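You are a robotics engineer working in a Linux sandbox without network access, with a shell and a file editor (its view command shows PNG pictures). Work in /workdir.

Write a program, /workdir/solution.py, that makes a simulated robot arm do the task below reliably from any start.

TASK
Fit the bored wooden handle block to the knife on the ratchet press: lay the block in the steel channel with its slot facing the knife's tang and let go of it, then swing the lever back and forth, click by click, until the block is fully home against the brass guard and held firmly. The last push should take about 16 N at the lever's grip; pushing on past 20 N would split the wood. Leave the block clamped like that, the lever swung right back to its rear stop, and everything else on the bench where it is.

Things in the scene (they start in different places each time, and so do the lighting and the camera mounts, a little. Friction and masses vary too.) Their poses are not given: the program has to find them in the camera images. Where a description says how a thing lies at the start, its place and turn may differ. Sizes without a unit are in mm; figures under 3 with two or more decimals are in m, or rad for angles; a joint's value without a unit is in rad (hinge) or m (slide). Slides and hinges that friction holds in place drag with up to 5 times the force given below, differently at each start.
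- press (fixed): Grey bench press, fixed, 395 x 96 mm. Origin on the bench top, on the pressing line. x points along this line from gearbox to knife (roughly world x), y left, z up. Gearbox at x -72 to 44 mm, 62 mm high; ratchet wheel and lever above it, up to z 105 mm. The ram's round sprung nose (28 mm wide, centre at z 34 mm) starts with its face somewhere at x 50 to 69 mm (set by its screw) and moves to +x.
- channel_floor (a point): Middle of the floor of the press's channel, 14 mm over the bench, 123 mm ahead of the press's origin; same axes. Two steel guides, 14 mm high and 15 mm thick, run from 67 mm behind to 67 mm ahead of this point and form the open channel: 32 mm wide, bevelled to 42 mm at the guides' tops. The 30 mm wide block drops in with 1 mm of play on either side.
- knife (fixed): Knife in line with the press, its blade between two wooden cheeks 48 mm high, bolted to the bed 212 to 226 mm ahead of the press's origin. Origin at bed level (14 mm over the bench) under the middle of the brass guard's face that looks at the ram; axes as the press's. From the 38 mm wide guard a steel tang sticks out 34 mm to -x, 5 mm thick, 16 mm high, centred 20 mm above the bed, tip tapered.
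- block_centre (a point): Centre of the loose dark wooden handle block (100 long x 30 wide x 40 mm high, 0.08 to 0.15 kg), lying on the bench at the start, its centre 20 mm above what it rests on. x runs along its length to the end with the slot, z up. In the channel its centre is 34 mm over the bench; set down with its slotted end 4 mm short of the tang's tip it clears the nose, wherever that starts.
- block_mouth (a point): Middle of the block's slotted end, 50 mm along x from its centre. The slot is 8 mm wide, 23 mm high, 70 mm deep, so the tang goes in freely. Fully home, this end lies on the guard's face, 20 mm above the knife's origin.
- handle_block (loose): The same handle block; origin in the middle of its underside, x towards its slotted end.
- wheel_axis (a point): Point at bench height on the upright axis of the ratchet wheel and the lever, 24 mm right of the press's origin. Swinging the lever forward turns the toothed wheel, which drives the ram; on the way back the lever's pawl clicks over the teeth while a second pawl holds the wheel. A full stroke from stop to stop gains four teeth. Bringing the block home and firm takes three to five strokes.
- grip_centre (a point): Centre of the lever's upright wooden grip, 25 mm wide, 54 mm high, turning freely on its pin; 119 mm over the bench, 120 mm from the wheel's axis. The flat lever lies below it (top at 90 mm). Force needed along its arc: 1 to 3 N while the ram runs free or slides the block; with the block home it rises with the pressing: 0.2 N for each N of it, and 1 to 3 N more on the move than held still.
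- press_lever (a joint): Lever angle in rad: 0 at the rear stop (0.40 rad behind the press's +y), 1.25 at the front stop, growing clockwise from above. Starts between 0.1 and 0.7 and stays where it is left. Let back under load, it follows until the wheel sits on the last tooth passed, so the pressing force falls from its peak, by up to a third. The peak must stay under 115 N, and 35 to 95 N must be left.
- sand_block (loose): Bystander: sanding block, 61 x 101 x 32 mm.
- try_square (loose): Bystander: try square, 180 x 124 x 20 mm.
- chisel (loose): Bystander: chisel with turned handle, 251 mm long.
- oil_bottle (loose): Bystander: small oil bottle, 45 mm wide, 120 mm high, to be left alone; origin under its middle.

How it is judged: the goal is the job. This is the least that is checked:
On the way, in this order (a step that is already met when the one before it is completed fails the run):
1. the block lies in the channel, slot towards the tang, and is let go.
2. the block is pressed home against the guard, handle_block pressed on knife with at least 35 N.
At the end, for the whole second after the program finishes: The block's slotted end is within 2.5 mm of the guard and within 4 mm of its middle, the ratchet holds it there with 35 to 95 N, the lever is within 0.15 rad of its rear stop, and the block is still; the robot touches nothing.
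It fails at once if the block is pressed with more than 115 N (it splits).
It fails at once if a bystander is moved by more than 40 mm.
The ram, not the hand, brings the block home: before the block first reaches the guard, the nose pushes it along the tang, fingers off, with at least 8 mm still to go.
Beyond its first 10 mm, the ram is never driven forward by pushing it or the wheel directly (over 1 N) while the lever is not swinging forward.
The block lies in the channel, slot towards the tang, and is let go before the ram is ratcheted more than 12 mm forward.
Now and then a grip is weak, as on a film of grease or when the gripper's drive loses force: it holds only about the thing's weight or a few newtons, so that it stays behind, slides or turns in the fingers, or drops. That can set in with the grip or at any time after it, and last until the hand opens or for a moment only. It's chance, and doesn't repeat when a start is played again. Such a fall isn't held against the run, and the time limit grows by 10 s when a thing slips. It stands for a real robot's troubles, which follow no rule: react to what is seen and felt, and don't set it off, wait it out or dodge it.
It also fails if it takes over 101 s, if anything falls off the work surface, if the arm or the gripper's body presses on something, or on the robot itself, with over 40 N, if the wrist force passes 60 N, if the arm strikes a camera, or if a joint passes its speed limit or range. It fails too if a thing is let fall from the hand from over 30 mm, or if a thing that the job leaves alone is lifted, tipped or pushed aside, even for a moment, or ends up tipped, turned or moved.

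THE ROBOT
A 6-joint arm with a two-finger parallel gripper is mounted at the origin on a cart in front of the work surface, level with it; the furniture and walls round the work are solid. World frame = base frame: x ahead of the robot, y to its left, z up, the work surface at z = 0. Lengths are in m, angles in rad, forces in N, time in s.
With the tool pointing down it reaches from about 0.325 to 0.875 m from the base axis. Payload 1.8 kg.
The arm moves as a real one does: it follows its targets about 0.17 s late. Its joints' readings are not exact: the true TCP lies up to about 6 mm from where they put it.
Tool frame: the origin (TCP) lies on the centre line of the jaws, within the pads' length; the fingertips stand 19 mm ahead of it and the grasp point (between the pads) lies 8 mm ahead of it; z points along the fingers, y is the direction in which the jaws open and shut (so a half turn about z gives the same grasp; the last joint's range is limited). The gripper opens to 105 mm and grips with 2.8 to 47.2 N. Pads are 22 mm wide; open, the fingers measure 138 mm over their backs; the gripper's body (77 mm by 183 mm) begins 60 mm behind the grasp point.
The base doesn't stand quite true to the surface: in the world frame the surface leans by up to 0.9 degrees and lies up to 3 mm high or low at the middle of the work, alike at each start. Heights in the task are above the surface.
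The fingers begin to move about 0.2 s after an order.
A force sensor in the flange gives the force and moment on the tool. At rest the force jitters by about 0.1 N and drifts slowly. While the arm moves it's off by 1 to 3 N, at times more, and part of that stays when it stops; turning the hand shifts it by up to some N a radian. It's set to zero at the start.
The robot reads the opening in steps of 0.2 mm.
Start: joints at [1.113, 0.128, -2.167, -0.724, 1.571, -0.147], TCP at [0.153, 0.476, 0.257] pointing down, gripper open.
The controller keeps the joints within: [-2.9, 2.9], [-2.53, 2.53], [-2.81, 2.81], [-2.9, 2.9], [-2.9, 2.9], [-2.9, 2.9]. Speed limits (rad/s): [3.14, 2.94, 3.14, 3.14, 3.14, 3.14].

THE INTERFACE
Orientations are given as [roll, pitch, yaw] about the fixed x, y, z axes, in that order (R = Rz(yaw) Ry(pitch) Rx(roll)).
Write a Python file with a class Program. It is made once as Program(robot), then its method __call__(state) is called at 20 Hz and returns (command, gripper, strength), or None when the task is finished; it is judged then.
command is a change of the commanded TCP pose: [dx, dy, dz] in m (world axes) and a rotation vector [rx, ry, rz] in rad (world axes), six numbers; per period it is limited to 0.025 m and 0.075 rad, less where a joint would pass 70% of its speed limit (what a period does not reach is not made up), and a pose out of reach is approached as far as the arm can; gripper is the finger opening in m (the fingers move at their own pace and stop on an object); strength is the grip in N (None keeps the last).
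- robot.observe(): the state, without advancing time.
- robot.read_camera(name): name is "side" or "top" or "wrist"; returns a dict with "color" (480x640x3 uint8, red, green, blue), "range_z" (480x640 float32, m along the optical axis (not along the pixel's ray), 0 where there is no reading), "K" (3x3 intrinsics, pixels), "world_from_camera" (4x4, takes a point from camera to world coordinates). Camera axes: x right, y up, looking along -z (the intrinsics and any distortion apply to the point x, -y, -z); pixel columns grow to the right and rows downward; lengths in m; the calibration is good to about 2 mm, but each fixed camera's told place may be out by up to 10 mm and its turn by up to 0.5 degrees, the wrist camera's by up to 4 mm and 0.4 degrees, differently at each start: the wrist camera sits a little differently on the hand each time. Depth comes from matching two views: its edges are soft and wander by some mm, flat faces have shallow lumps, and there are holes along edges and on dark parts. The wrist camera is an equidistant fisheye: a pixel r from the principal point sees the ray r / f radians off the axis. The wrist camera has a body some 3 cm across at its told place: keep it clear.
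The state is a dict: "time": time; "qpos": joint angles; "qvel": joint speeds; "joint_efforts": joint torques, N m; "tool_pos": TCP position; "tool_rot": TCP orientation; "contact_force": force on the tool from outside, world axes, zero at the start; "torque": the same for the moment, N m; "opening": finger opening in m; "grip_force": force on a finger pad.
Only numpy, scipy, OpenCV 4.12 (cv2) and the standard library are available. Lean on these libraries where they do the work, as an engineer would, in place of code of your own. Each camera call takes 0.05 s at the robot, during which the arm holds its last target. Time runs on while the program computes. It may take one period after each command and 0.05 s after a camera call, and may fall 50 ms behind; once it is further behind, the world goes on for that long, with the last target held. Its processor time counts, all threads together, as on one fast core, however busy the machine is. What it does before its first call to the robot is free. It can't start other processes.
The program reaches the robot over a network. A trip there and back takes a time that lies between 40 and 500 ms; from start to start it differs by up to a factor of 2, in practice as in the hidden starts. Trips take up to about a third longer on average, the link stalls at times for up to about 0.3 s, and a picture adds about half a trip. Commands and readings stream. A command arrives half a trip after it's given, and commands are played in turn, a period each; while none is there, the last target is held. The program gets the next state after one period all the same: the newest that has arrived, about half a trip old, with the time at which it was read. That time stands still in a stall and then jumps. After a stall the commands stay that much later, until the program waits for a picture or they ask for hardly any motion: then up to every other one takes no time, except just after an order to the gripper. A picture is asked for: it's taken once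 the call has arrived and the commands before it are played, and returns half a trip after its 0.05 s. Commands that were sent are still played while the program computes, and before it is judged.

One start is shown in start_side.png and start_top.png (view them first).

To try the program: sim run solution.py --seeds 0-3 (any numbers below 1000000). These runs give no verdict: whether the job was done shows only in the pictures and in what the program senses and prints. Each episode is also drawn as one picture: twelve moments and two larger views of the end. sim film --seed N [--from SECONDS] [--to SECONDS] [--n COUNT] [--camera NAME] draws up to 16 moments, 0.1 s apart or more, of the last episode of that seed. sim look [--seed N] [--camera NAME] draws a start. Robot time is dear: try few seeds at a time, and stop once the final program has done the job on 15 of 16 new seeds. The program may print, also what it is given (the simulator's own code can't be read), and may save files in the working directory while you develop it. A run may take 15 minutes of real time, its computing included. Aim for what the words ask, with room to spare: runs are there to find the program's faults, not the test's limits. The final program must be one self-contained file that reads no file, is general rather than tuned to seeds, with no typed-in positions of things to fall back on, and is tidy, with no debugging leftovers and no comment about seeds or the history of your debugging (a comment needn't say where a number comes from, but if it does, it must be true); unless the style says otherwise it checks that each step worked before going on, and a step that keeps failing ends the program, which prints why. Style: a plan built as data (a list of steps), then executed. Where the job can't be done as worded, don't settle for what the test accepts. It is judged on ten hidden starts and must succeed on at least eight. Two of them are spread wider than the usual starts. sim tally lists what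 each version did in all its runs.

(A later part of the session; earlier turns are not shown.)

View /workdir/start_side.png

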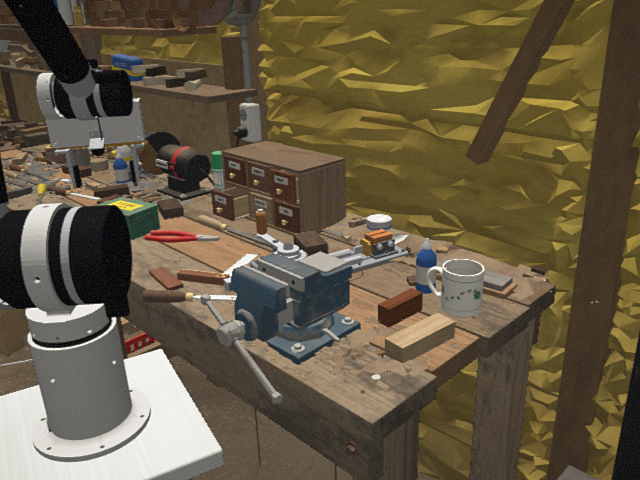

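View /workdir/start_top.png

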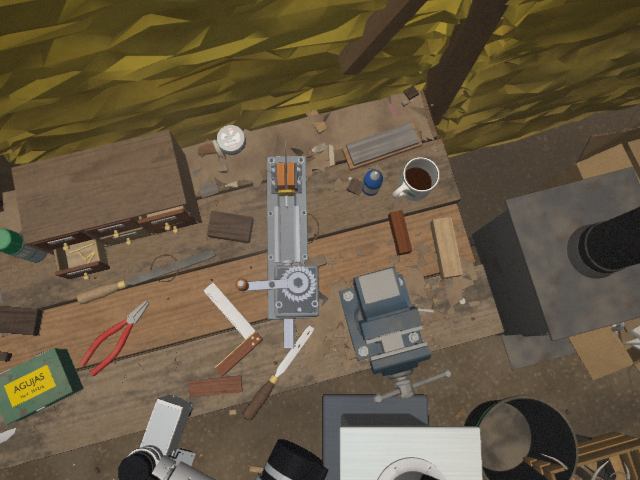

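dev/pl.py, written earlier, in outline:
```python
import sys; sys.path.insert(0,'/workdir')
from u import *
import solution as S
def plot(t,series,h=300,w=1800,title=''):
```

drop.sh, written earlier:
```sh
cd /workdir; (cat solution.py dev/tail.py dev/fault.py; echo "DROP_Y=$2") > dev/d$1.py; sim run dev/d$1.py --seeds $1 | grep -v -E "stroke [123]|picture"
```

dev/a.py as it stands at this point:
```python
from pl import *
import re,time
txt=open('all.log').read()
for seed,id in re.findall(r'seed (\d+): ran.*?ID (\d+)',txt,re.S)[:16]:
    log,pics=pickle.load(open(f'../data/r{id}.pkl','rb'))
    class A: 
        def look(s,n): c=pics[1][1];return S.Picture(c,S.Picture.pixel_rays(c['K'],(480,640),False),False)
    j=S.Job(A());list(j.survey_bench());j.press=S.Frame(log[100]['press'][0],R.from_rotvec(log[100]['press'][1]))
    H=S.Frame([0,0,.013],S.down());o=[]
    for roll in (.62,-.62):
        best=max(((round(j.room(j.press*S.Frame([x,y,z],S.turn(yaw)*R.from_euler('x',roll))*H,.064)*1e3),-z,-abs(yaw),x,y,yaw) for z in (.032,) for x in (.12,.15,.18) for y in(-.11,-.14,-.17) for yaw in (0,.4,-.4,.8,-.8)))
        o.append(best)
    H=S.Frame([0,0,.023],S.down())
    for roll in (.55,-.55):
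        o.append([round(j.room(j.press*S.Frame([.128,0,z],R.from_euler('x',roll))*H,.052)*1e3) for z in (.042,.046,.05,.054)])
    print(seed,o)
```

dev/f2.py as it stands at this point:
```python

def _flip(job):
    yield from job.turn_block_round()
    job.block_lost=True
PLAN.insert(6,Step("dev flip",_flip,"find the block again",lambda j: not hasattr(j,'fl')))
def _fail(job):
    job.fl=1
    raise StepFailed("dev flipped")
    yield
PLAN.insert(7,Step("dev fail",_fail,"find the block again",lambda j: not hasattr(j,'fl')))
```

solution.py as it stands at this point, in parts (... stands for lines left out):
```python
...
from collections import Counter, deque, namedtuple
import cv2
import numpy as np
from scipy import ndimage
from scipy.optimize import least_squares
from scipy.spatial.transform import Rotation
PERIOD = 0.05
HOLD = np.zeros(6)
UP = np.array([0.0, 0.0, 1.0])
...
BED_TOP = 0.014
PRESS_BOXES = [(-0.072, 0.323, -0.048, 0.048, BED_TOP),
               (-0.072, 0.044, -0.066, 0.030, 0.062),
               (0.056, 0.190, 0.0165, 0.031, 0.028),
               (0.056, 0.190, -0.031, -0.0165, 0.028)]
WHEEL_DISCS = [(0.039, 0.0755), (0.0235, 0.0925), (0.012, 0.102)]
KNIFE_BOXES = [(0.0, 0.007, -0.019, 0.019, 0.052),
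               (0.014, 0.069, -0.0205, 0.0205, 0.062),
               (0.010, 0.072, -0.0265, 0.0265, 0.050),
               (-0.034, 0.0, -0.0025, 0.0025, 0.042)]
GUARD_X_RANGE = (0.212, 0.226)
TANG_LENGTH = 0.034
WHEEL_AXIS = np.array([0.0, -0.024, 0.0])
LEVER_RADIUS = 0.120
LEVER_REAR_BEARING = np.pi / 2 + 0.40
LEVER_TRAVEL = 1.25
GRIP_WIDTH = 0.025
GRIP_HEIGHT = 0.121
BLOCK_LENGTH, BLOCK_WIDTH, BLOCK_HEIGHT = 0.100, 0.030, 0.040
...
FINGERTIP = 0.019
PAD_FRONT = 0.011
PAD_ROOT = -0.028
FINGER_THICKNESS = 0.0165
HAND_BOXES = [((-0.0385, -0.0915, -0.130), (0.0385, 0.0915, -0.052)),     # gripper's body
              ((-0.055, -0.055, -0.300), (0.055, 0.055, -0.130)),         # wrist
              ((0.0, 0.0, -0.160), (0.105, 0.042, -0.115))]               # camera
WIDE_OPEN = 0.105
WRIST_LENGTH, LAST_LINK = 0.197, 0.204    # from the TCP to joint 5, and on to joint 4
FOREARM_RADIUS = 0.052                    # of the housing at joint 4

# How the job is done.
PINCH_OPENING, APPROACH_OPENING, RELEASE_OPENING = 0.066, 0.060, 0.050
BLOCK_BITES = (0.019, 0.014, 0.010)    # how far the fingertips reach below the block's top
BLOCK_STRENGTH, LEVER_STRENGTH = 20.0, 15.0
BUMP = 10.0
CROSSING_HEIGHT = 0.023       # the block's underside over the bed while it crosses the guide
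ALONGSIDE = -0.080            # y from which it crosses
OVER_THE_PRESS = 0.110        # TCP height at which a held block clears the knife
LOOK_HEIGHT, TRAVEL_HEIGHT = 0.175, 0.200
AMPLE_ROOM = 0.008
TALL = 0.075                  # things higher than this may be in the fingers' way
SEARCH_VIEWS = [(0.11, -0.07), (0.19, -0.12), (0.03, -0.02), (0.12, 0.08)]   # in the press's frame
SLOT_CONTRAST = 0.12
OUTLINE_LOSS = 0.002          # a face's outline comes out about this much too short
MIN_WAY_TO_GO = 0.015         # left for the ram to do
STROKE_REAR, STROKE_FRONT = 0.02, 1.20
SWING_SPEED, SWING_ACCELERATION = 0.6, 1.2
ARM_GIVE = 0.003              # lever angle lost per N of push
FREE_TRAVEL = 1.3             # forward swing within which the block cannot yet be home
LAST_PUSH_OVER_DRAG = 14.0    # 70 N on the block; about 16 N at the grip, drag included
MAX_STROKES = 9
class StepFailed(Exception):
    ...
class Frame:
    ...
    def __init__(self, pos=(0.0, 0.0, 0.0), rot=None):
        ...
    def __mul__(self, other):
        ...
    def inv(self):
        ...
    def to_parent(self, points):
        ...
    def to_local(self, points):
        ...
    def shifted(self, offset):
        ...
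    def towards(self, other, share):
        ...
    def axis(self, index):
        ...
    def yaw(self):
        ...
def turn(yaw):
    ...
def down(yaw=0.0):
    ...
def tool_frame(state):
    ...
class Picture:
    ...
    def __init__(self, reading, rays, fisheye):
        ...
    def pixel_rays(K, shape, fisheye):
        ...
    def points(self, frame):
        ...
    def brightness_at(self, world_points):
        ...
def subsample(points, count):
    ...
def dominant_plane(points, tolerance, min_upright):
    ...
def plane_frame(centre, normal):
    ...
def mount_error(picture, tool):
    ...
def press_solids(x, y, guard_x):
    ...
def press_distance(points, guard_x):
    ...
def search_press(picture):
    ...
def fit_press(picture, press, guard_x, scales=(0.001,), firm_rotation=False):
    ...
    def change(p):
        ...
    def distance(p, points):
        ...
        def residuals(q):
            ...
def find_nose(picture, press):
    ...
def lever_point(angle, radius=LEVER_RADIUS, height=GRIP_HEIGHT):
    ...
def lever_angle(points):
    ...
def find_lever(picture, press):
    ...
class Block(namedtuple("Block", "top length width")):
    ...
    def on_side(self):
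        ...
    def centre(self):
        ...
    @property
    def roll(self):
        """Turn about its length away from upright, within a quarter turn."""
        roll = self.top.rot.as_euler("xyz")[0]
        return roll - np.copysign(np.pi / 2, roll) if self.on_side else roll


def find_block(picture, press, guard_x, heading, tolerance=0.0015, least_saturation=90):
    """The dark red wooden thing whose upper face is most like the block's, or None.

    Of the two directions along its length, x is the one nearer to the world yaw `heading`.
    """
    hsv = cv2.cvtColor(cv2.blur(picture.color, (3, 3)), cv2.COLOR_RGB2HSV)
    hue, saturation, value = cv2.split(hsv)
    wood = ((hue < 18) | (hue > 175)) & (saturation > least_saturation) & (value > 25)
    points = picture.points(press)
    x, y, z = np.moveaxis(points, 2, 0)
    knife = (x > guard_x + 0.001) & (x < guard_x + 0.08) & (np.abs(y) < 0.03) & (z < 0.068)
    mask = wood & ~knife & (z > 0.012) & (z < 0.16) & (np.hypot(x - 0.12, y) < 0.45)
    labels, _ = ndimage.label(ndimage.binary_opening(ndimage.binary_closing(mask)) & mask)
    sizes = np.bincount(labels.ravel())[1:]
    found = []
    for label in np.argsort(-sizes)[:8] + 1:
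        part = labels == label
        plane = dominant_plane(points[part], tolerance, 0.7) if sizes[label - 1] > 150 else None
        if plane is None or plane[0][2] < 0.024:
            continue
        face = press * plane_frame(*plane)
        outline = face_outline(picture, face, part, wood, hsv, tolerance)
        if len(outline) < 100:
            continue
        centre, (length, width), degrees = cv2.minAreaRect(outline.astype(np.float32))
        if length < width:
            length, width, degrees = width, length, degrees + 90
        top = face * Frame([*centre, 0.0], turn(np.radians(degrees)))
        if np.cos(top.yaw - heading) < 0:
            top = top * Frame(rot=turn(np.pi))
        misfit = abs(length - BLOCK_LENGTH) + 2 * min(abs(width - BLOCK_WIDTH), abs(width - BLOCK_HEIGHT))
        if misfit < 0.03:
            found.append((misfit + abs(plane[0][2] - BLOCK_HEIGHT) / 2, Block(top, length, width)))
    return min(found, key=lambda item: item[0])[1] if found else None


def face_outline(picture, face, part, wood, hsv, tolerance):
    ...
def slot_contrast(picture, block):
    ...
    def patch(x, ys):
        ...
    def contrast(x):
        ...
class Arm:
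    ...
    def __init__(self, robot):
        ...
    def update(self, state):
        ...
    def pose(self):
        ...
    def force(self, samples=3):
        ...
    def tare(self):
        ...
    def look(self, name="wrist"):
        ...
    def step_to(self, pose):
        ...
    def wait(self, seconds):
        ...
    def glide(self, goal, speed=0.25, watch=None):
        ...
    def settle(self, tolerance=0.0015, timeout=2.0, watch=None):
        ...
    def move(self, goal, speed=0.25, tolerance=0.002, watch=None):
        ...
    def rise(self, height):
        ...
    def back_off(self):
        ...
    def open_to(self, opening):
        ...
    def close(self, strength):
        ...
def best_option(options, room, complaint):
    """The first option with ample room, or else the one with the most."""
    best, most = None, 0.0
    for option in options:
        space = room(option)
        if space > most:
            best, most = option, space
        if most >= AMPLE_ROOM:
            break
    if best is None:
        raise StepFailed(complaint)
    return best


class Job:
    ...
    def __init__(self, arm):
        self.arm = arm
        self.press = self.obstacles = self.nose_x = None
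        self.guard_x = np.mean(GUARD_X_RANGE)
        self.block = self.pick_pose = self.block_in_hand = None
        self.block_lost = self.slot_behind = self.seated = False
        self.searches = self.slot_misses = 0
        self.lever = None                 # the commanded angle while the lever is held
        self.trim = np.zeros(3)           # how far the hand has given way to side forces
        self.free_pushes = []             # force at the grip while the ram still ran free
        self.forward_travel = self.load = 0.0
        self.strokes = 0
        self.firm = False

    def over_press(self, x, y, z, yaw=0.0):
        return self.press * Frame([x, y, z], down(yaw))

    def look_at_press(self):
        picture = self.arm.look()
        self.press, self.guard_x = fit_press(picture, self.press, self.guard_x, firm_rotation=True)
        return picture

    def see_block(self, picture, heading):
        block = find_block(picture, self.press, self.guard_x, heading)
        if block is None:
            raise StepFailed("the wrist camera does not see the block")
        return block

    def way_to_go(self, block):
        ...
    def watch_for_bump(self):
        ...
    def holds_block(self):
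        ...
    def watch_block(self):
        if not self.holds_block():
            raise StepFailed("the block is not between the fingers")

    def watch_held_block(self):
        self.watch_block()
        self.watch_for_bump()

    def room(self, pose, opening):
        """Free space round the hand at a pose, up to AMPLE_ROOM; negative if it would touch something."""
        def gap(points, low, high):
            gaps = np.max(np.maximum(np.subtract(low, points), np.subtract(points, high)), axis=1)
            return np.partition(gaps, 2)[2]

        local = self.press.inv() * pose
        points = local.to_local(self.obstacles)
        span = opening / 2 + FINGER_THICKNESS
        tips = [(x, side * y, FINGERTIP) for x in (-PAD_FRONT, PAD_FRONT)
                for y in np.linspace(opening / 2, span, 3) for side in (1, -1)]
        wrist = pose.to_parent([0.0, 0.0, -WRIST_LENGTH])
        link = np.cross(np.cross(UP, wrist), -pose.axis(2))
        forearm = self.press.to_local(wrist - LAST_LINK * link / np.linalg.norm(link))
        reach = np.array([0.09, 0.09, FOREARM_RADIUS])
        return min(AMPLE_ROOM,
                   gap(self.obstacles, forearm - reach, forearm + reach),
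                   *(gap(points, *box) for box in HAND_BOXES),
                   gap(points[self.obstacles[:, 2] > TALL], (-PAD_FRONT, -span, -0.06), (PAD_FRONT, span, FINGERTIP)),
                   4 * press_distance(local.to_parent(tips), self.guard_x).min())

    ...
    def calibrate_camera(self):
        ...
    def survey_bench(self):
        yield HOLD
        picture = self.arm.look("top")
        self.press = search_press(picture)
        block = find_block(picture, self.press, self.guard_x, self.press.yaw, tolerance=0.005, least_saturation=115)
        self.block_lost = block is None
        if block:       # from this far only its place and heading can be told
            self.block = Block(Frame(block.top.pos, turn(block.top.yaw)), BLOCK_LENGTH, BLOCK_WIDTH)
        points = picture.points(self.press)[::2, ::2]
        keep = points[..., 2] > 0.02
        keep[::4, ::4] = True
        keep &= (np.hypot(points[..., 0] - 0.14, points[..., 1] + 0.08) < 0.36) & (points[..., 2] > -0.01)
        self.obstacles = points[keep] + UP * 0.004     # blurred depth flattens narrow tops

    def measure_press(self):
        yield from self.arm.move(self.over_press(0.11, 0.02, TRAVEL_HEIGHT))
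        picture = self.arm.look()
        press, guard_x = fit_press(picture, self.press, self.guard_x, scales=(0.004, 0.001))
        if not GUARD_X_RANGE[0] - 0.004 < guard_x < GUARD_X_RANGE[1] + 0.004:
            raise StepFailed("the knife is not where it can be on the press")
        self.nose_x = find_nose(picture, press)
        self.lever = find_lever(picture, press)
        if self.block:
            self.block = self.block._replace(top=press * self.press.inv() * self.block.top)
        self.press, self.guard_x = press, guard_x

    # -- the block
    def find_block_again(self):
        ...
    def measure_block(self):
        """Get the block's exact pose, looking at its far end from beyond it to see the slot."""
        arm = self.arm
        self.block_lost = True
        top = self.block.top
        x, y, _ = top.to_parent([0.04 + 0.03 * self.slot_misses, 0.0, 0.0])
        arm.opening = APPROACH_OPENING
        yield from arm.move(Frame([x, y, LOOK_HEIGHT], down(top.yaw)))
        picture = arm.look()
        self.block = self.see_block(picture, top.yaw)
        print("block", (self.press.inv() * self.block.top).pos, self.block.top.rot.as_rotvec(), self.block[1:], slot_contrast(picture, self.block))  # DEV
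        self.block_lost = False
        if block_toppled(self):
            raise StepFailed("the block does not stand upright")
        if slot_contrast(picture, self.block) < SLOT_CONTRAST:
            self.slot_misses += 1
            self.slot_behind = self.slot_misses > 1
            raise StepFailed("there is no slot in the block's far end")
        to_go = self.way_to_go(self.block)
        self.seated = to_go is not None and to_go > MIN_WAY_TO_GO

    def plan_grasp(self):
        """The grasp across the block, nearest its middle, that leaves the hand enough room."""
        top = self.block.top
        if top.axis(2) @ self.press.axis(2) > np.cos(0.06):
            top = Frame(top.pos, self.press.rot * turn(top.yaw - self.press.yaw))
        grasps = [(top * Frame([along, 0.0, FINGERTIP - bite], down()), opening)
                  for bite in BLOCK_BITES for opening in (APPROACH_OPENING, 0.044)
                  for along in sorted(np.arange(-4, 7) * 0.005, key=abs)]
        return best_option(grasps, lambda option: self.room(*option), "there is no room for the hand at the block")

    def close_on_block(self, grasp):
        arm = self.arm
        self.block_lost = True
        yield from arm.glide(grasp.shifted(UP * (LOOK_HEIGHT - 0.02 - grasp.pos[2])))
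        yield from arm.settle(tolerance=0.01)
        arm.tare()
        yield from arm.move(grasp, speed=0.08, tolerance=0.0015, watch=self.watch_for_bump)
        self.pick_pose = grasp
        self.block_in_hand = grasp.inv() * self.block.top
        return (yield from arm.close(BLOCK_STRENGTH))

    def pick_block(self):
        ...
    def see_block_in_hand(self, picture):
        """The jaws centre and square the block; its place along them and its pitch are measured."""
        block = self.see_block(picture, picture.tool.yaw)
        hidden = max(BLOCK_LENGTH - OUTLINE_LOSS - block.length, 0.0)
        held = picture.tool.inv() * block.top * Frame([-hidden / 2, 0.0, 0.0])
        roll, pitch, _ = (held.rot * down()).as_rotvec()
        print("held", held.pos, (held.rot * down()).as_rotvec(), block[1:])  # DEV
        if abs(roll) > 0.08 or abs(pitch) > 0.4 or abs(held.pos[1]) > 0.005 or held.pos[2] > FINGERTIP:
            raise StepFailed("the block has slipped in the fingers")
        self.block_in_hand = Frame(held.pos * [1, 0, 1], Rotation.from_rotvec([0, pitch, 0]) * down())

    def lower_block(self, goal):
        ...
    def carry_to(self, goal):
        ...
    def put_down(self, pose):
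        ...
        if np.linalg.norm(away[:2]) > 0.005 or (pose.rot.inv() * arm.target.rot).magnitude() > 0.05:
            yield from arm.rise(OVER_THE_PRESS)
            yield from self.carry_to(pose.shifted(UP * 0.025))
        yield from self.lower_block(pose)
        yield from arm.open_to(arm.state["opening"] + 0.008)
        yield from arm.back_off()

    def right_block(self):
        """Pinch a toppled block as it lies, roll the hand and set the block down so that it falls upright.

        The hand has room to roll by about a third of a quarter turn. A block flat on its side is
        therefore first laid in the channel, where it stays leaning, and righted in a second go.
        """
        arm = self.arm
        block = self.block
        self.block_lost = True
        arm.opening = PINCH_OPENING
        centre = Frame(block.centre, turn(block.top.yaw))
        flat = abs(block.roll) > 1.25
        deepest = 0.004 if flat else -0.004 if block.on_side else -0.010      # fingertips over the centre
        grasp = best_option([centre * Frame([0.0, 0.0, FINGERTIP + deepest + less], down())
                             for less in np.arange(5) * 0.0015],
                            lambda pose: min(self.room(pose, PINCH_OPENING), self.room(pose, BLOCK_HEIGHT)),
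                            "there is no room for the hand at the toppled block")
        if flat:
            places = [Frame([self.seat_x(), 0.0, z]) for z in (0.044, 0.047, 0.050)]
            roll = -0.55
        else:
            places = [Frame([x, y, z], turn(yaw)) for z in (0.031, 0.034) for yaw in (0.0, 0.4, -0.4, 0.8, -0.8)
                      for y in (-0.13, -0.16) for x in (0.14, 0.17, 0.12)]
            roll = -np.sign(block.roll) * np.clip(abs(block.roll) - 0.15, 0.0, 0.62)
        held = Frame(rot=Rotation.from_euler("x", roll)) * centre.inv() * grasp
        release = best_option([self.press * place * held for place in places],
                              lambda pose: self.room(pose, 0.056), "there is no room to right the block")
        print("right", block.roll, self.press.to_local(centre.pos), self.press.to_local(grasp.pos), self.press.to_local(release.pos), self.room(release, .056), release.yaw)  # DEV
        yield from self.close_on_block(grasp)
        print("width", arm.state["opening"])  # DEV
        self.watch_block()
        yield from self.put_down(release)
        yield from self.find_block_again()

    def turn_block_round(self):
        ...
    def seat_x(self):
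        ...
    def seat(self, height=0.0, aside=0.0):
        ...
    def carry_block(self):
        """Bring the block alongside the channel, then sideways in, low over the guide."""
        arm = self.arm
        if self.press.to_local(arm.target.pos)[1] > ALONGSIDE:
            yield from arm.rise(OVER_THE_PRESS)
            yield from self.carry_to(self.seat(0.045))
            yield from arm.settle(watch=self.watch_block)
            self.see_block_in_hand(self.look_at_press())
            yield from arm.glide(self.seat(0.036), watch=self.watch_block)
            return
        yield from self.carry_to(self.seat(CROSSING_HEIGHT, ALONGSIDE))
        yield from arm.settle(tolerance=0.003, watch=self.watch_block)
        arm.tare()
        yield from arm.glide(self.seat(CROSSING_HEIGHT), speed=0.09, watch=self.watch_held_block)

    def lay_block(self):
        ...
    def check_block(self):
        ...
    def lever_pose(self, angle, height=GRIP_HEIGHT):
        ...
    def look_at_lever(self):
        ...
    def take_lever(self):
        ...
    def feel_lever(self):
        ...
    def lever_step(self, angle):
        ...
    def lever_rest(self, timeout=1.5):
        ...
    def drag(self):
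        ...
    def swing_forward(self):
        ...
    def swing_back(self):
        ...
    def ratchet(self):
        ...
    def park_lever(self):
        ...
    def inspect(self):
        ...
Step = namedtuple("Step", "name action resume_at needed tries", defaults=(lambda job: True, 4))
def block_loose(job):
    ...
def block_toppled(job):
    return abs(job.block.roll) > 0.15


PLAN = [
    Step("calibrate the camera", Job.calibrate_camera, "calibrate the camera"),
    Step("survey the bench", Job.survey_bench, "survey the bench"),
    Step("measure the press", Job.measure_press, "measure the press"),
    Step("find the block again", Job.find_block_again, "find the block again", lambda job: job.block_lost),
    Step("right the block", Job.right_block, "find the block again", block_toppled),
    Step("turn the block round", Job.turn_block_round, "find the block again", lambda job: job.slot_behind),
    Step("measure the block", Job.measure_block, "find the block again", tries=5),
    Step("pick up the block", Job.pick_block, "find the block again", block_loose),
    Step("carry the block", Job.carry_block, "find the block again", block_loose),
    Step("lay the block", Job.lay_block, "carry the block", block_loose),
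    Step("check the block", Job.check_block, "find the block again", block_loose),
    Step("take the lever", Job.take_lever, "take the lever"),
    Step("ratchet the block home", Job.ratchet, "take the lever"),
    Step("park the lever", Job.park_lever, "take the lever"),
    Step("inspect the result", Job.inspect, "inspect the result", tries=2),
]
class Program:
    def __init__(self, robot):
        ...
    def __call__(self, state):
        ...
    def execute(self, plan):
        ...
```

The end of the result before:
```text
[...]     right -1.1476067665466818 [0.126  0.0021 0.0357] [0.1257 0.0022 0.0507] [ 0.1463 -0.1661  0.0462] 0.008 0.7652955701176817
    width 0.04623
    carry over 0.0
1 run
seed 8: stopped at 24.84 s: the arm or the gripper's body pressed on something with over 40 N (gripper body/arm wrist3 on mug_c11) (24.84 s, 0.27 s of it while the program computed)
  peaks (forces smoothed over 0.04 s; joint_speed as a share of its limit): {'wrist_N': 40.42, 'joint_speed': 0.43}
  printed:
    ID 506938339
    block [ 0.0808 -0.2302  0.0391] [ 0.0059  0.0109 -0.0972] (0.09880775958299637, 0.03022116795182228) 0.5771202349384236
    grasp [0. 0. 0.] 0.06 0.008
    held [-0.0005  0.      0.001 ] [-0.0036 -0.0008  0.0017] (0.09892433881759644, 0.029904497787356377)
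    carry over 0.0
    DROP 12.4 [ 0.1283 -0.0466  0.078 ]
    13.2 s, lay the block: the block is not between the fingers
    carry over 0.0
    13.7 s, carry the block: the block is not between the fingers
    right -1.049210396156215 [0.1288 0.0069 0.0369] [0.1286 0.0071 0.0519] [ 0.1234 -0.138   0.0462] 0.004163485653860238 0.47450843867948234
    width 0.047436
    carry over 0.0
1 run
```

```bash
cd /workdir/dev; cat > a.py <<'E'
from pl import *
out=[]
for id in ('257647260','360266633'):
    log,pics=pickle.load(open(f'../data/r{id}.pkl','rb'))
    class A: 
        def look(s,n): c=pics[1][1];return S.Picture(c,S.Picture.pixel_rays(c['K'],(480,640),False),False)
    j=S.Job(A());list(j.survey_bench());P0=j.press;j.press=S.Frame(log[100]['press'][0],R.from_rotvec(log[100]['press'][1]))
    row=[]
    for p in (P0.to_local(cloud(pics[1][1]).reshape(-1,3)),)+tuple(j.press.to_local(cloud(pics[k][1],True).reshape(-1,3)) for k in (2,3)):
        p=p[np.isfinite(p[:,0])];p=p[p[:,2]<.15];H=np.zeros((150,150));i=((.4-p[:,0])/.003).astype(int);k=((.05-p[:,1])/.003).astype(int);ok=(i>=0)&(i<150)&(k>=0)&(k<150)
        np.maximum.at(H,(i[ok],k[ok]),p[ok,2]);row.append(cv2.resize(hm(H,0,.14),None,fx=4,fy=4,interpolation=0));print(H[10:70,105:].max(),H[10:60,50:90].max())
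    out.append(np.hstack(row))
cv2.imwrite('m.png',np.vstack(out))
E
python3 a.py; ls -t ../pics | head -3
```

View /workdir/dev/m.png

```text
0.0789970332342319 0.04479502575072222
0.09465005973009992 0.04387982425433233
0.1377782071779019 0.1499470957057774
0.07915517540866855 0.11426459831931865
0.0931288055072741 0.11958312574523612
0.0947439015597645 0.12089961901672776
film_30_8.png
film_29_7.png
part_5_8.png
```

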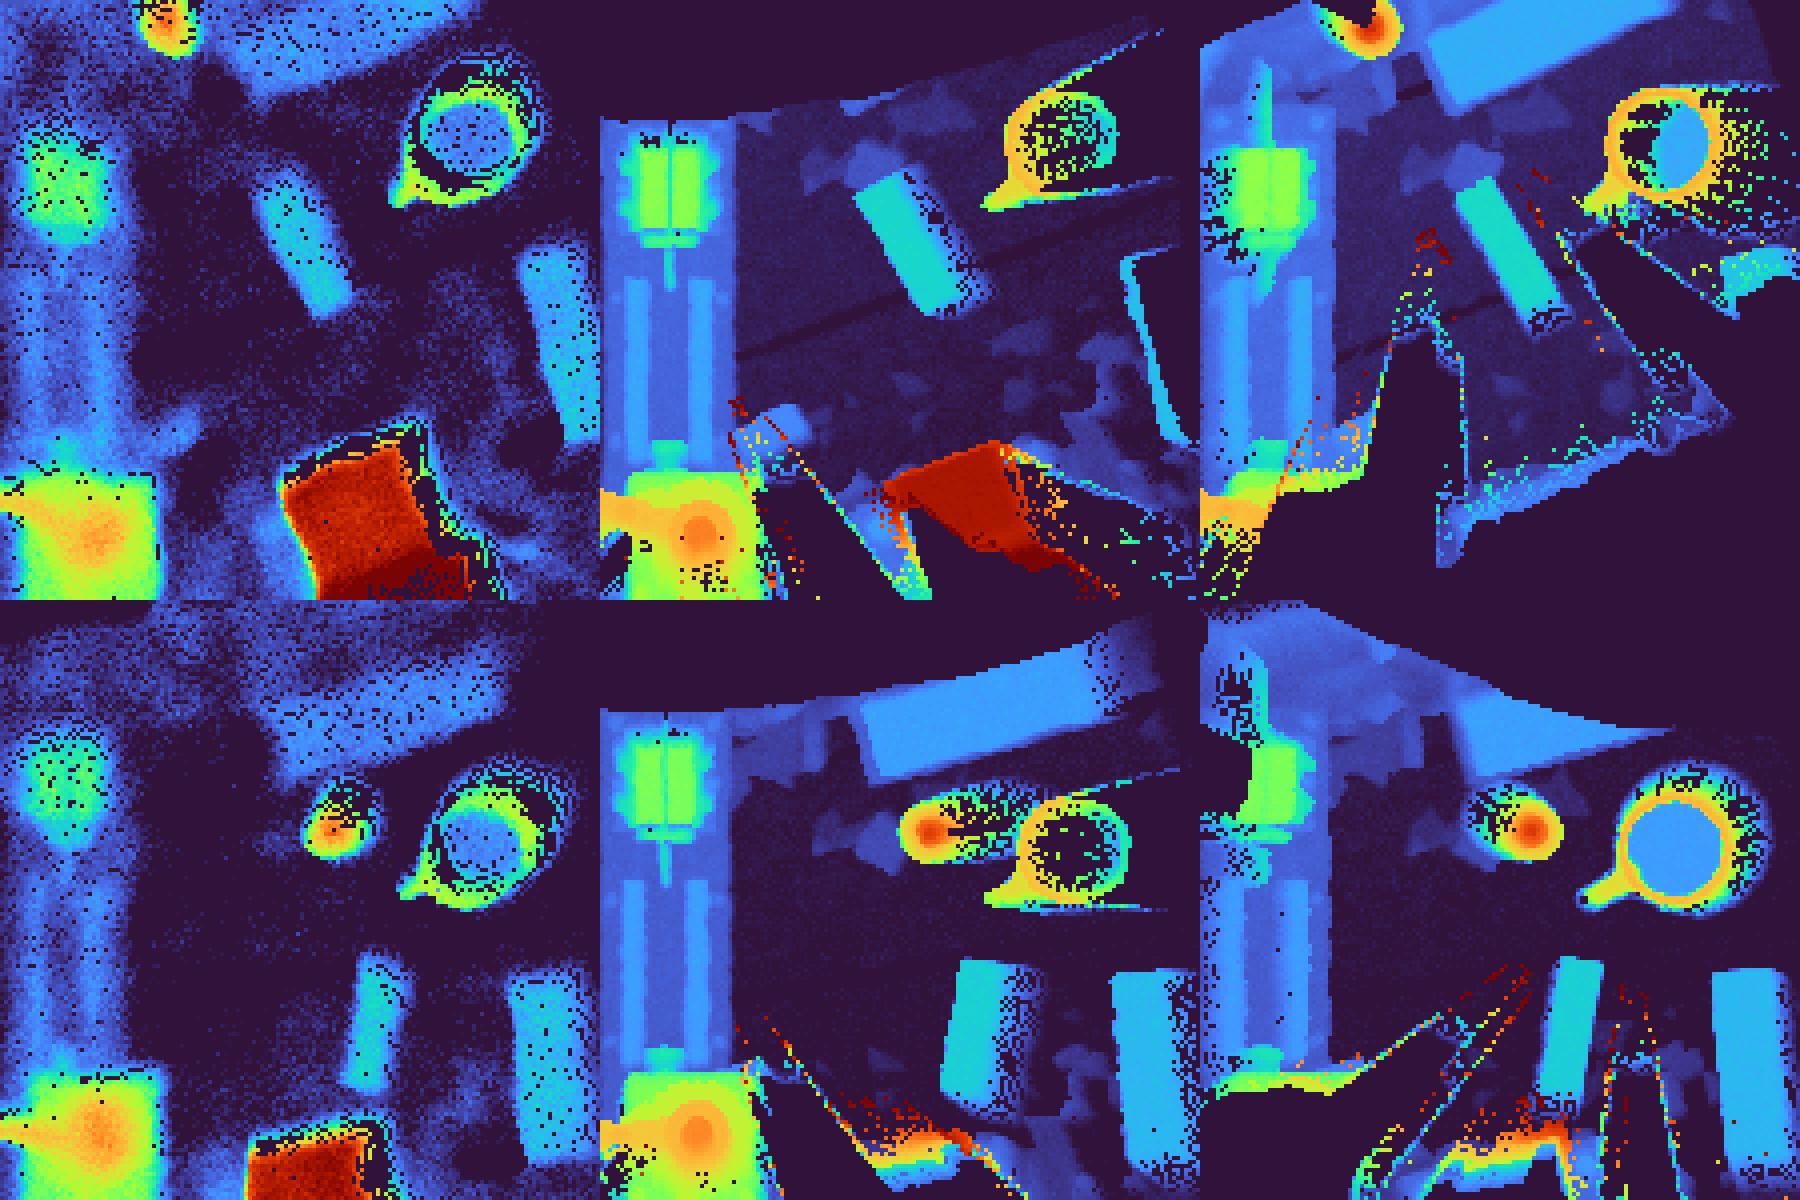

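```bash
cd /workdir; cat > dev/edit7.py <<'E'
s=open('/workdir/solution.py').read()
def rep(a,b):
    global s
    assert s.count(a)==1,(s.count(a),a)
    s=s.replace(a,b)
def between(a,b,new):
    global s
    i=s.index(a);j=s.index(b,i);s=s[:i]+new+s[j:]
between("        points = picture.points(self.press)[::2, ::2]\n        keep","    def measure_press","        self.note_obstacles(picture)\n\n")
rep('''    def room(self''','''    def note_obstacles(self, picture):
        """Keep what stands round the press, thinned to one point in 4 mm.

        The top camera sees everything but flattens narrow tops; the wrist camera adds those.
        """
        rows = ROWS_FREE_OF_HAND if picture.fisheye else None
        points = picture.points(self.press)[:rows].reshape(-1, 3)
        x, y, z = points.T
        points = points[(np.hypot(x - 0.14, y + 0.08) < 0.33) & (z > 0.018) & (z < 0.3)]
        cells = np.round(points / 0.004).astype(int) @ [1, 1000, 1000000]
        self.obstacles = np.vstack([self.obstacles, points[np.unique(cells, return_index=True)[1]]])

    def room(self''')
rep("        self.press = self.obstacles = self.nose_x = None\n","        self.press = self.nose_x = None\n        self.obstacles = np.zeros((0, 3))     # in the press's frame\n")
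rep("        self.press, self.guard_x = press, guard_x\n","        self.press, self.guard_x = press, guard_x\n        self.note_obstacles(picture)\n")
rep('''        self.block = self.see_block(picture, top.yaw)
''','''        self.block = self.see_block(picture, top.yaw)
        if self.pick_pose is None:
            self.note_obstacles(picture)
''')
rep("WIDE_OPEN = 0.105\n","WIDE_OPEN = 0.105\nROWS_FREE_OF_HAND = 275                   # of the wrist picture\n")
rep("best, most = None, 0.0","best, most = None, LEAST_ROOM")
rep("AMPLE_ROOM = 0.008","LEAST_ROOM, AMPLE_ROOM = 0.002, 0.008")
rep("for yaw in (0.0, 0.4, -0.4, 0.8, -0.8)\n                      for y in (-0.13, -0.16) for x in (0.14, 0.17, 0.12)]","for yaw in (0.0, 0.4, -0.4, 0.8, 1.2)\n                      for y in (-0.13, -0.11, -0.16) for x in (0.14, 0.17, 0.12)]")
open('/workdir/solution.py','w').write(s)
E
python3 dev/edit7.py; cd dev; cat > a.py <<'E'
from pl import *
import re,time
txt=open('all.log').read()
for seed,id in re.findall(r'seed (\d+): ran.*?ID (\d+)',txt,re.S)[:16]:
    log,pics=pickle.load(open(f'../data/r{id}.pkl','rb'))
    def pic(i,f): c=pics[i][1];return S.Picture(c,S.Picture.pixel_rays(c['K'],(480,640),f),f)
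    class A: 
        def look(s,n): return pic(1,False)
    j=S.Job(A());list(j.survey_bench());j.press=S.Frame(log[100]['press'][0],R.from_rotvec(log[100]['press'][1]))
    j.note_obstacles(pic(2,True));j.note_obstacles(pic(3,True));j.block=S.find_block(pic(3,True),j.press,.219,0)
    t=time.process_time();g,op=j.plan_grasp();o=[len(j.obstacles),j.block.top.to_local(g.pos).round(3),op,j.room(g,op),round(time.process_time()-t,2)]
    H=S.Frame([0,0,.015],S.down())
    for roll in (.62,-.62):
        best=max(((round(j.room(j.press*S.Frame([x,y,z],S.turn(yaw)*R.from_euler('x',roll))*H,.056)*1e3),-z,-abs(yaw),x,y,yaw) for z in (.031,.034) for x in (.12,.14,.17) for y in(-.11,-.13,-.16) for yaw in (0,.4,-.4,.8,1.2)))
        o.append(best)
    print(seed,o)
E
python3 a.py
```

```text
0 [30201, array([0., 0., 0.]), 0.06, 0.008, 0.05, (8, -0.031, -0.4, 0.12, -0.11, 0.4), (8, -0.031, 0, 0.17, -0.16, 0)]
1 [34239, array([-0.015,  0.   ,  0.   ]), 0.06, 0.008, 0.14, (8, -0.034, 0, 0.12, -0.16, 0), (8, -0.031, 0, 0.17, -0.16, 0)]
2 [32934, array([0., 0., 0.]), 0.06, 0.008, 0.06, (-1, -0.034, 0, 0.14, -0.16, 0), (8, -0.031, 0, 0.17, -0.16, 0)]
3 [28276, array([0., 0., 0.]), 0.06, 0.008, 0.02, (8, -0.031, -0.8, 0.12, -0.13, 0.8), (8, -0.031, 0, 0.17, -0.16, 0)]
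4 [27398, array([0., 0., 0.]), 0.06, 0.008, 0.04, (8, -0.031, -0.4, 0.14, -0.16, 0.4), (8, -0.031, 0, 0.17, -0.16, 0)]
5 [30129, array([0.   , 0.   , 0.009]), 0.06, 0.008, 0.48, (8, -0.034, 0, 0.12, -0.16, 0), (8, -0.031, 0, 0.17, -0.16, 0)]
6 [29794, array([ 0.   , -0.   ,  0.009]), 0.06, 0.008, 0.43, (8, -0.031, -0.4, 0.14, -0.16, 0.4), (8, -0.031, 0, 0.17, -0.16, 0)]
7 [28097, array([ 0.   , -0.   ,  0.009]), 0.06, 0.008, 0.5, (4, -0.034, -0.8, 0.12, -0.11, 0.8), (8, -0.031, 0, 0.17, -0.16, 0)]
8 [31289, array([0., 0., 0.]), 0.06, 0.008, 0.05, (7, -0.034, 0, 0.12, -0.16, 0), (8, -0.031, 0, 0.17, -0.16, 0)]
9 [29087, array([0., 0., 0.]), 0.06, 0.008, 0.04, (8, -0.031, -0.4, 0.14, -0.16, 0.4), (8, -0.031, 0, 0.17, -0.16, 0)]
10 [27768, array([0., 0., 0.]), 0.06, 0.008, 0.04, (8, -0.031, -0.4, 0.12, -0.13, 0.4), (8, -0.031, 0, 0.17, -0.16, 0)]
11 [32106, array([0., 0., 0.]), 0.06, 0.008, 0.04, (8, -0.031, -0.4, 0.14, -0.11, 0.4), (8, -0.031, 0, 0.17, -0.16, 0)]
12 [29373, array([-0.01,  0.  ,  0.  ]), 0.06, 0.008, 0.11, (4, -0.031, -1.2, 0.14, -0.11, 1.2), (8, -0.031, 0, 0.17, -0.16, 0)]
13 [31658, array([0., 0., 0.]), 0.06, 0.008, 0.05, (8, -0.031, -0.4, 0.12, -0.13, 0.4), (8, -0.031, 0, 0.17, -0.16, 0)]
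14 [33560, array([0., 0., 0.]), 0.06, 0.008, 0.04, (5, -0.034, 0, 0.12, -0.16, 0), (8, -0.031, 0, 0.17, -0.16, 0)]
15 [29504, array([0., 0., 0.]), 0.06, 0.008, 0.05, (2, -0.031, -0.4, 0.12, -0.16, 0.4), (8, -0.031, 0, 0.17, -0.16, 0)]
```

```bash
cd /workdir; cat > dev/edit8.py <<'E'
s=open('/workdir/solution.py').read()
def rep(a,b):
    global s
    assert s.count(a)==1,(s.count(a),a)
    s=s.replace(a,b)
def between(a,b,new):
    global s
    i=s.index(a);j=s.index(b,i);s=s[:i]+new+s[j:]
rep("one point in 4 mm","one point in 5 mm");rep("points / 0.004","points / 0.005");rep("(z > 0.018) & (z < 0.3)","(z > 0.022) & (z < 0.3)")
rep("0.002, 0.008","0.002, 0.007")
between("        grasps = [(top * Frame([along","    def close_on_block",'''        offsets = sorted(np.arange(-3, 4) * 0.01, key=abs)
        grasps = [(Frame([along, 0.0, FINGERTIP - bite], Rotation.from_euler("y", lean) * down()), opening)
                  for lean in (0.0, 0.3) for opening in (APPROACH_OPENING, 0.044)
                  for bite in BLOCK_BITES for along in offsets]
        seat = self.press * Frame([self.seat_x(), 0.0, BED_TOP + BLOCK_HEIGHT])

        def room(option):
            grasp, opening = option
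            at_block = self.room(top * grasp, opening)
            return at_block if at_block < LEAST_ROOM else min(at_block, self.room(seat * grasp, RELEASE_OPENING))

        grasp, opening = best_option(grasps, room, "there is no room for the hand at the block")
        return top * grasp, opening

''')
rep("abs(pitch) > 0.4 ","abs(pitch) > 0.5 ")
rep("heading, tolerance=0.0015, least_saturation=90):","heading, tolerance=0.0015, least_saturation=90, hidden=0.0):")
rep("x is the one nearer to the world yaw `heading`.\n","x is the one nearer to the world yaw `heading`.\n    Up to `hidden` of its length may be out of sight.\n")
rep("misfit = abs(length - BLOCK_LENGTH) + 2 * min(abs(width - BLOCK_WIDTH), abs(width - BLOCK_HEIGHT))","misfit = (max(length - BLOCK_LENGTH, BLOCK_LENGTH - hidden - length, 0.0)\n                  + 2 * min(abs(width - BLOCK_WIDTH), abs(width - BLOCK_HEIGHT)))")
rep('''    def see_block(self, picture, heading):
        block = find_block(picture, self.press, self.guard_x, heading)''','''    def see_block(self, picture, heading, hidden=0.0):
        block = find_block(picture, self.press, self.guard_x, heading, hidden=hidden)''')
rep("self.see_block(picture, picture.tool.yaw)","self.see_block(picture, picture.tool.yaw, hidden=0.035)")
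open('/workdir/solution.py','w').write(s)
E
python3 dev/edit8.py
bash dev/drop.sh 7 -0.02;  bash dev/drop.sh 8 -0.075
sed -e 's/for lean in (0.0, 0.3)/for lean in (0.3,)/' -e 's/sorted(np.arange(-3, 4) \* 0.01, key=abs)/[0.03]/' solution.py | cat - dev/tail.py > dev/d.py; sim run dev/d.py --seeds 3 | grep -v "stroke [123]"
```

```text
seed 7: ran (83.97 s, 0.83 s of it while the program computed)
  peaks (forces smoothed over 0.04 s; joint_speed as a share of its limit): {'wrist_N': 6.64, 'joint_speed': 0.45}
  printed:
    ID 624566646
    block [ 0.1916 -0.2279  0.0394] [0.0091 0.009  0.6196] (0.09925701469182968, 0.029947903007268906) 0.564746043747073
    grasp [-0.03   -0.      0.0052] 0.06 0.007
    held [ 0.0303 -0.0001  0.0058] [0.     0.0035 0.0035] (0.10011927038431168, 0.0300621185451746)
    carry over 0.0
    DROP 12.2333 [ 0.0972 -0.0151  0.0829]
    13.0 s, lay the block: the block is not between the fingers
    carry over 0.0
    13.5 s, carry the block: the block is not between the fingers
    right -1.0432966055177681 [0.1218 0.0073 0.0372] [0.1215 0.0074 0.0522] [ 0.1281 -0.1132  0.0462] 0.0044887209218542334 1.1648960765806442
    width 0.048240000000000005
    carry over 0.0
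    block [ 0.1069 -0.1043  0.0294] [0.0161 0.0042 1.1783] (0.09866593778133392, 0.03972458839416504) 0.11781776727085547
    31.5 s, measure the block: the block does not stand upright
    right -1.5559412964692765 [ 0.1071 -0.1042  0.0144] [ 0.1066 -0.1041  0.0374] [0.1274 0.012  0.0636] 0.007 -0.0350756878760011
    width 0.039798
    carry over 0.0
    block [0.1269 0.0047 0.0497] [-0.3897  0.0229 -0.029 ] (0.09955283999443054, 0.03909020870923996) 0.05699605078198073
    45.0 s, measure the block: the block does not stand upright
    right 1.1807294737806602 [ 0.127  -0.0011  0.0358] [ 0.1267 -0.001   0.0508] [ 0.12   -0.1013  0.0432] 0.007 -0.0350756878760011
    width 0.045024
    carry over 0.0
    block [ 0.1194 -0.121   0.0295] [ 0.0093  0.0187 -0.0921] (0.0986689105629921, 0.0404689759016037) 0.06516790946044859
    57.4 s, measure the block: the block does not stand upright
    right -1.5623425839735727 [ 0.1194 -0.1209  0.0145] [ 0.119  -0.1208  0.0375] [0.1274 0.012  0.0636] 0.007 -0.0350756878760011
    width 0.039798
    carry over 0.0
    block [0.1271 0.0047 0.0497] [-0.3846  0.0227 -0.0281] (0.09952803701162338, 0.03902444243431091) 0.08147410356293619
    70.0 s, measure the block: the block does not stand upright
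    right 1.1859360195538322 [ 0.1272 -0.001   0.0358] [ 0.1269 -0.001   0.0508] [ 0.12   -0.1013  0.0432] 0.007 -0.0350756878760011
    width 0.045024
    carry over 0.0
    block [ 0.1194 -0.1217  0.0295] [ 0.0098  0.0154 -0.092 ] (0.09862186014652252, 0.04039826616644859) 0.06440814788205682
    82.3 s, measure the block: the block does not stand upright
    Giving up: 'measure the block' failed 5 times.
    mount [ 0.5  0.9 -0.4]
1 run
seed 8: ran (65.22 s, 0.21 s of it while the program computed)
  peaks (forces smoothed over 0.04 s; joint_speed as a share of its limit): {'wrist_N': 23.91, 'joint_speed': 0.32}
  printed:
    ID 717027125
    block [ 0.0809 -0.2305  0.039 ] [ 0.0108  0.011  -0.0965] (0.09887024760246277, 0.030318133533000946) 0.5798016377198806
    grasp [0. 0. 0.] 0.06 0.007
    held [-0.0001  0.      0.0009] [-0.0015 -0.0002  0.0009] (0.09922220557928085, 0.029807226732373238)
    carry over 0.0
    DROP 12.4167 [ 0.128  -0.0741  0.0779]
    13.2 s, lay the block: the block is not between the fingers
    carry over 0.0
    13.7 s, carry the block: the block is not between the fingers
    block [ 0.126  -0.08    0.0396] [0.0153 0.012  0.0657] (0.09930702298879623, 0.030064623802900314) 0.5851068825496741
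    grasp [0. 0. 0.] 0.06 0.007
    held [0.0004 0.     0.0005] [-0.0003  0.0021 -0.0057] (0.09967394173145294, 0.03020709939301014)
    carry over 0.0
    held [0.0005 0.0002 0.0005] [ 0.0019  0.0012 -0.0007] (0.09917251765727997, 0.029422491788864136)
    short 0.0024891396381177115 [-0.2429 -0.4655  0.2429]
    to go 0.045131097625713504 0.22150208015245523 0.063483395
    stroke 4 1.0201752866697604 16.73364675891003 2.296489339555813 True
    park 0.0005000000000000009 (np.float64(0.013769743531681033), np.float64(-2.4687880346488535))
    parked 0.03135349041559819
    end gap 0.0006907920900803693
    Done: the block is home and clamped, the lever is at its rear stop.
    mount [ 1.   1.1 -0.2]
1 run
seed 3: ran (17.03 s, 0.38 s of it while the program computed)
  peaks (forces smoothed over 0.04 s; joint_speed as a share of its limit): {'wrist_N': 0.9, 'joint_speed': 0.47}
  printed:
    ID 776002225
    block [ 0.1511 -0.1931  0.0403] [0.0233 0.0114 0.7472] (0.09841862320899963, 0.02986614964902401) 0.6147289896163856
    4.6 s, pick up the block: there is no room for the hand at the block
    block [ 0.1509 -0.1928  0.0403] [0.0244 0.0124 0.7461] (0.09826449304819107, 0.030126215890049934) 0.6115160237089327
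    8.2 s, pick up the block: there is no room for the hand at the block
    block [ 0.1511 -0.1931  0.0403] [0.0232 0.0127 0.7532] (0.09865086525678635, 0.02988852746784687) 0.6182074968016549
    11.8 s, pick up the block: there is no room for the hand at the block
    block [ 0.151  -0.193   0.0403] [0.0211 0.0093 0.7526] (0.09874338656663895, 0.03001190908253193) 0.6173358228413137
    15.4 s, pick up the block: there is no room for the hand at the block
    Giving up: 'pick up the block' failed 4 times.
    mount [-0.2 -0.8  0.9]
seed 3 drawn, picture: /workdir/pics/film_33_3.png
1 run
```

```bash
cd /workdir; cat > dev/edit9.py <<'E'
s=open('/workdir/solution.py').read()
def rep(a,b):
    global s
    assert s.count(a)==1,(s.count(a),a)
    s=s.replace(a,b)
def between(a,b,new):
    global s
    i=s.index(a);j=s.index(b,i);s=s[:i]+new+s[j:]
between("    def right_block",'        print("right"','''    def right_block(self):
        """Pinch a leaning block as it lies, roll the hand and set the block down so that it falls upright."""
        arm = self.arm
        block = self.block
        self.block_lost = True
        if abs(block.roll) > MAX_LEAN:
            raise StepFailed("the block has fallen on its side, and the hand has no room to roll that far")
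        arm.opening = PINCH_OPENING
        centre = Frame(block.centre, turn(block.top.yaw))
        grasp = best_option([centre * Frame([0.0, 0.0, FINGERTIP - below], down()) for below in (0.010, 0.007, 0.004)],
                            lambda pose: min(self.room(pose, PINCH_OPENING), self.room(pose, BLOCK_WIDTH)),
                            "there is no room for the hand at the leaning block")
        roll = -np.sign(block.roll) * np.clip(abs(block.roll) - 0.15, 0.0, 0.6)
        held = Frame(rot=Rotation.from_euler("x", roll)) * centre.inv() * grasp
        beside_press = [self.press * Frame([x, y, z], turn(yaw)) * held for z in (0.027, 0.031, 0.035)
                        for yaw in (0.0, 0.4, 0.8) for y in (-0.13, -0.11, -0.16) for x in (0.14, 0.12, 0.17)]
        release = best_option(beside_press, lambda pose: self.room(pose, 0.056), "there is no room to right the block")
''')
rep("SLOT_CONTRAST = 0.12\n","SLOT_CONTRAST = 0.12\nMAX_LEAN = 0.9                # of a block that can be righted\n")
rep("speed=0.09, watch=self.watch_held_block","speed=0.13, watch=self.watch_held_block")
rep("block_toppled),","block_toppled, tries=3),")
open('/workdir/solution.py','w').write(s)
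E
python3 dev/edit9.py
sed -e 's/for lean in (0.0, 0.3)/for lean in (0.3,)/' -e 's/sorted(np.arange(-3, 4) \* 0.01, key=abs)/[0.03,.02,.01]/' solution.py | cat - dev/tail.py > dev/d.py; sim run dev/d.py --seeds 14 | grep -v "stroke [123]"
sed -i 's/PLAN.insert(6/PLAN.insert(7/; s/PLAN.insert(7,Step("dev fail"/PLAN.insert(8,Step("dev fail"/' dev/f2.py; cat solution.py dev/tail.py dev/f2.py > dev/d.py;  sim run dev/d.py --seeds 8 | grep -v "stroke [123]"
```

```text
seed 14: ran (55.95 s, 0.2 s of it while the program computed)
  peaks (forces smoothed over 0.04 s; joint_speed as a share of its limit): {'wrist_N': 28.11, 'joint_speed': 0.49}
  printed:
    ID 833620363
    block [ 0.0728 -0.2109  0.0402] [ 0.0202  0.0102 -0.1906] (0.09813248366117477, 0.029528174549341202) 0.44002974508364473
    grasp [ 0.03   -0.     -0.0001] 0.06 0.007
    held [-0.0282  0.      0.0113] [-0.0051  0.3027 -0.0118] (0.09831716120243073, 0.02920856513082981)
    carry over 0.0
    short 0.0025568071314807203 [ 1.2624 -6.5953  1.059 ]
    to go 0.04493642568111107 0.2208657093216875 0.05793325
    stroke 4 1.1643249738134993 14.336858009316247 2.1949962238583645 False
    stroke 5 0.5251381378096971 16.440471971226486 2.1949962238583645 True
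    park -0.022000000000000002 (np.float64(0.01188821757707248), np.float64(-7.028361831618093))
    parked 0.029632642762351606
    end gap -0.0006350449300609046
    Done: the block is home and clamped, the lever is at its rear stop.
    mount [ 1.4 -1.7  0.3]
seed 14 drawn, picture: /workdir/pics/film_34_14.png
1 run
seed 8: stopped at 54.58 s: the arm or the gripper's body pressed on something with over 40 N (54.58 s, 0.13 s of it while the program computed)
  peaks (forces smoothed over 0.04 s; joint_speed as a share of its limit): {'wrist_N': 87.65, 'joint_speed': 0.45}
  printed:
    ID 889002822
    block [ 0.0809 -0.2304  0.0391] [ 0.0118  0.0125 -0.0943] (0.09877493232488632, 0.030294541269540787) 0.5745359071202126
    grasp [0. 0. 0.] 0.06 0.007
    held [-0.0002  0.      0.001 ] [0.0004 0.0001 0.0032] (0.09927618503570557, 0.029787257313728333)
    carry over 0.0
    19.5 s, dev fail: dev flipped
    block [ 0.0816 -0.2317  0.0392] [ 0.0145  0.0146 -0.7395] (0.09915811568498611, 0.02963307499885559) 0.02958244517759959
    25.7 s, measure the block: there is no slot in the block's far end
    block [ 0.0814 -0.2317  0.0393] [ 0.0046  0.0212 -0.7451] (0.09858617931604385, 0.030045021325349808) 0.019636098753371842
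    26.9 s, measure the block: there is no slot in the block's far end
    grasp [0. 0. 0.] 0.06 0.007
    held [0.0006 0.0001 0.0011] [ 0.0005 -0.0056 -0.0056] (0.09945421665906906, 0.02991415560245514)
    carry over 0.0
seed 8 drawn, picture: /workdir/pics/film_35_8.png
1 run
```

View /workdir/pics/film_35_8.png

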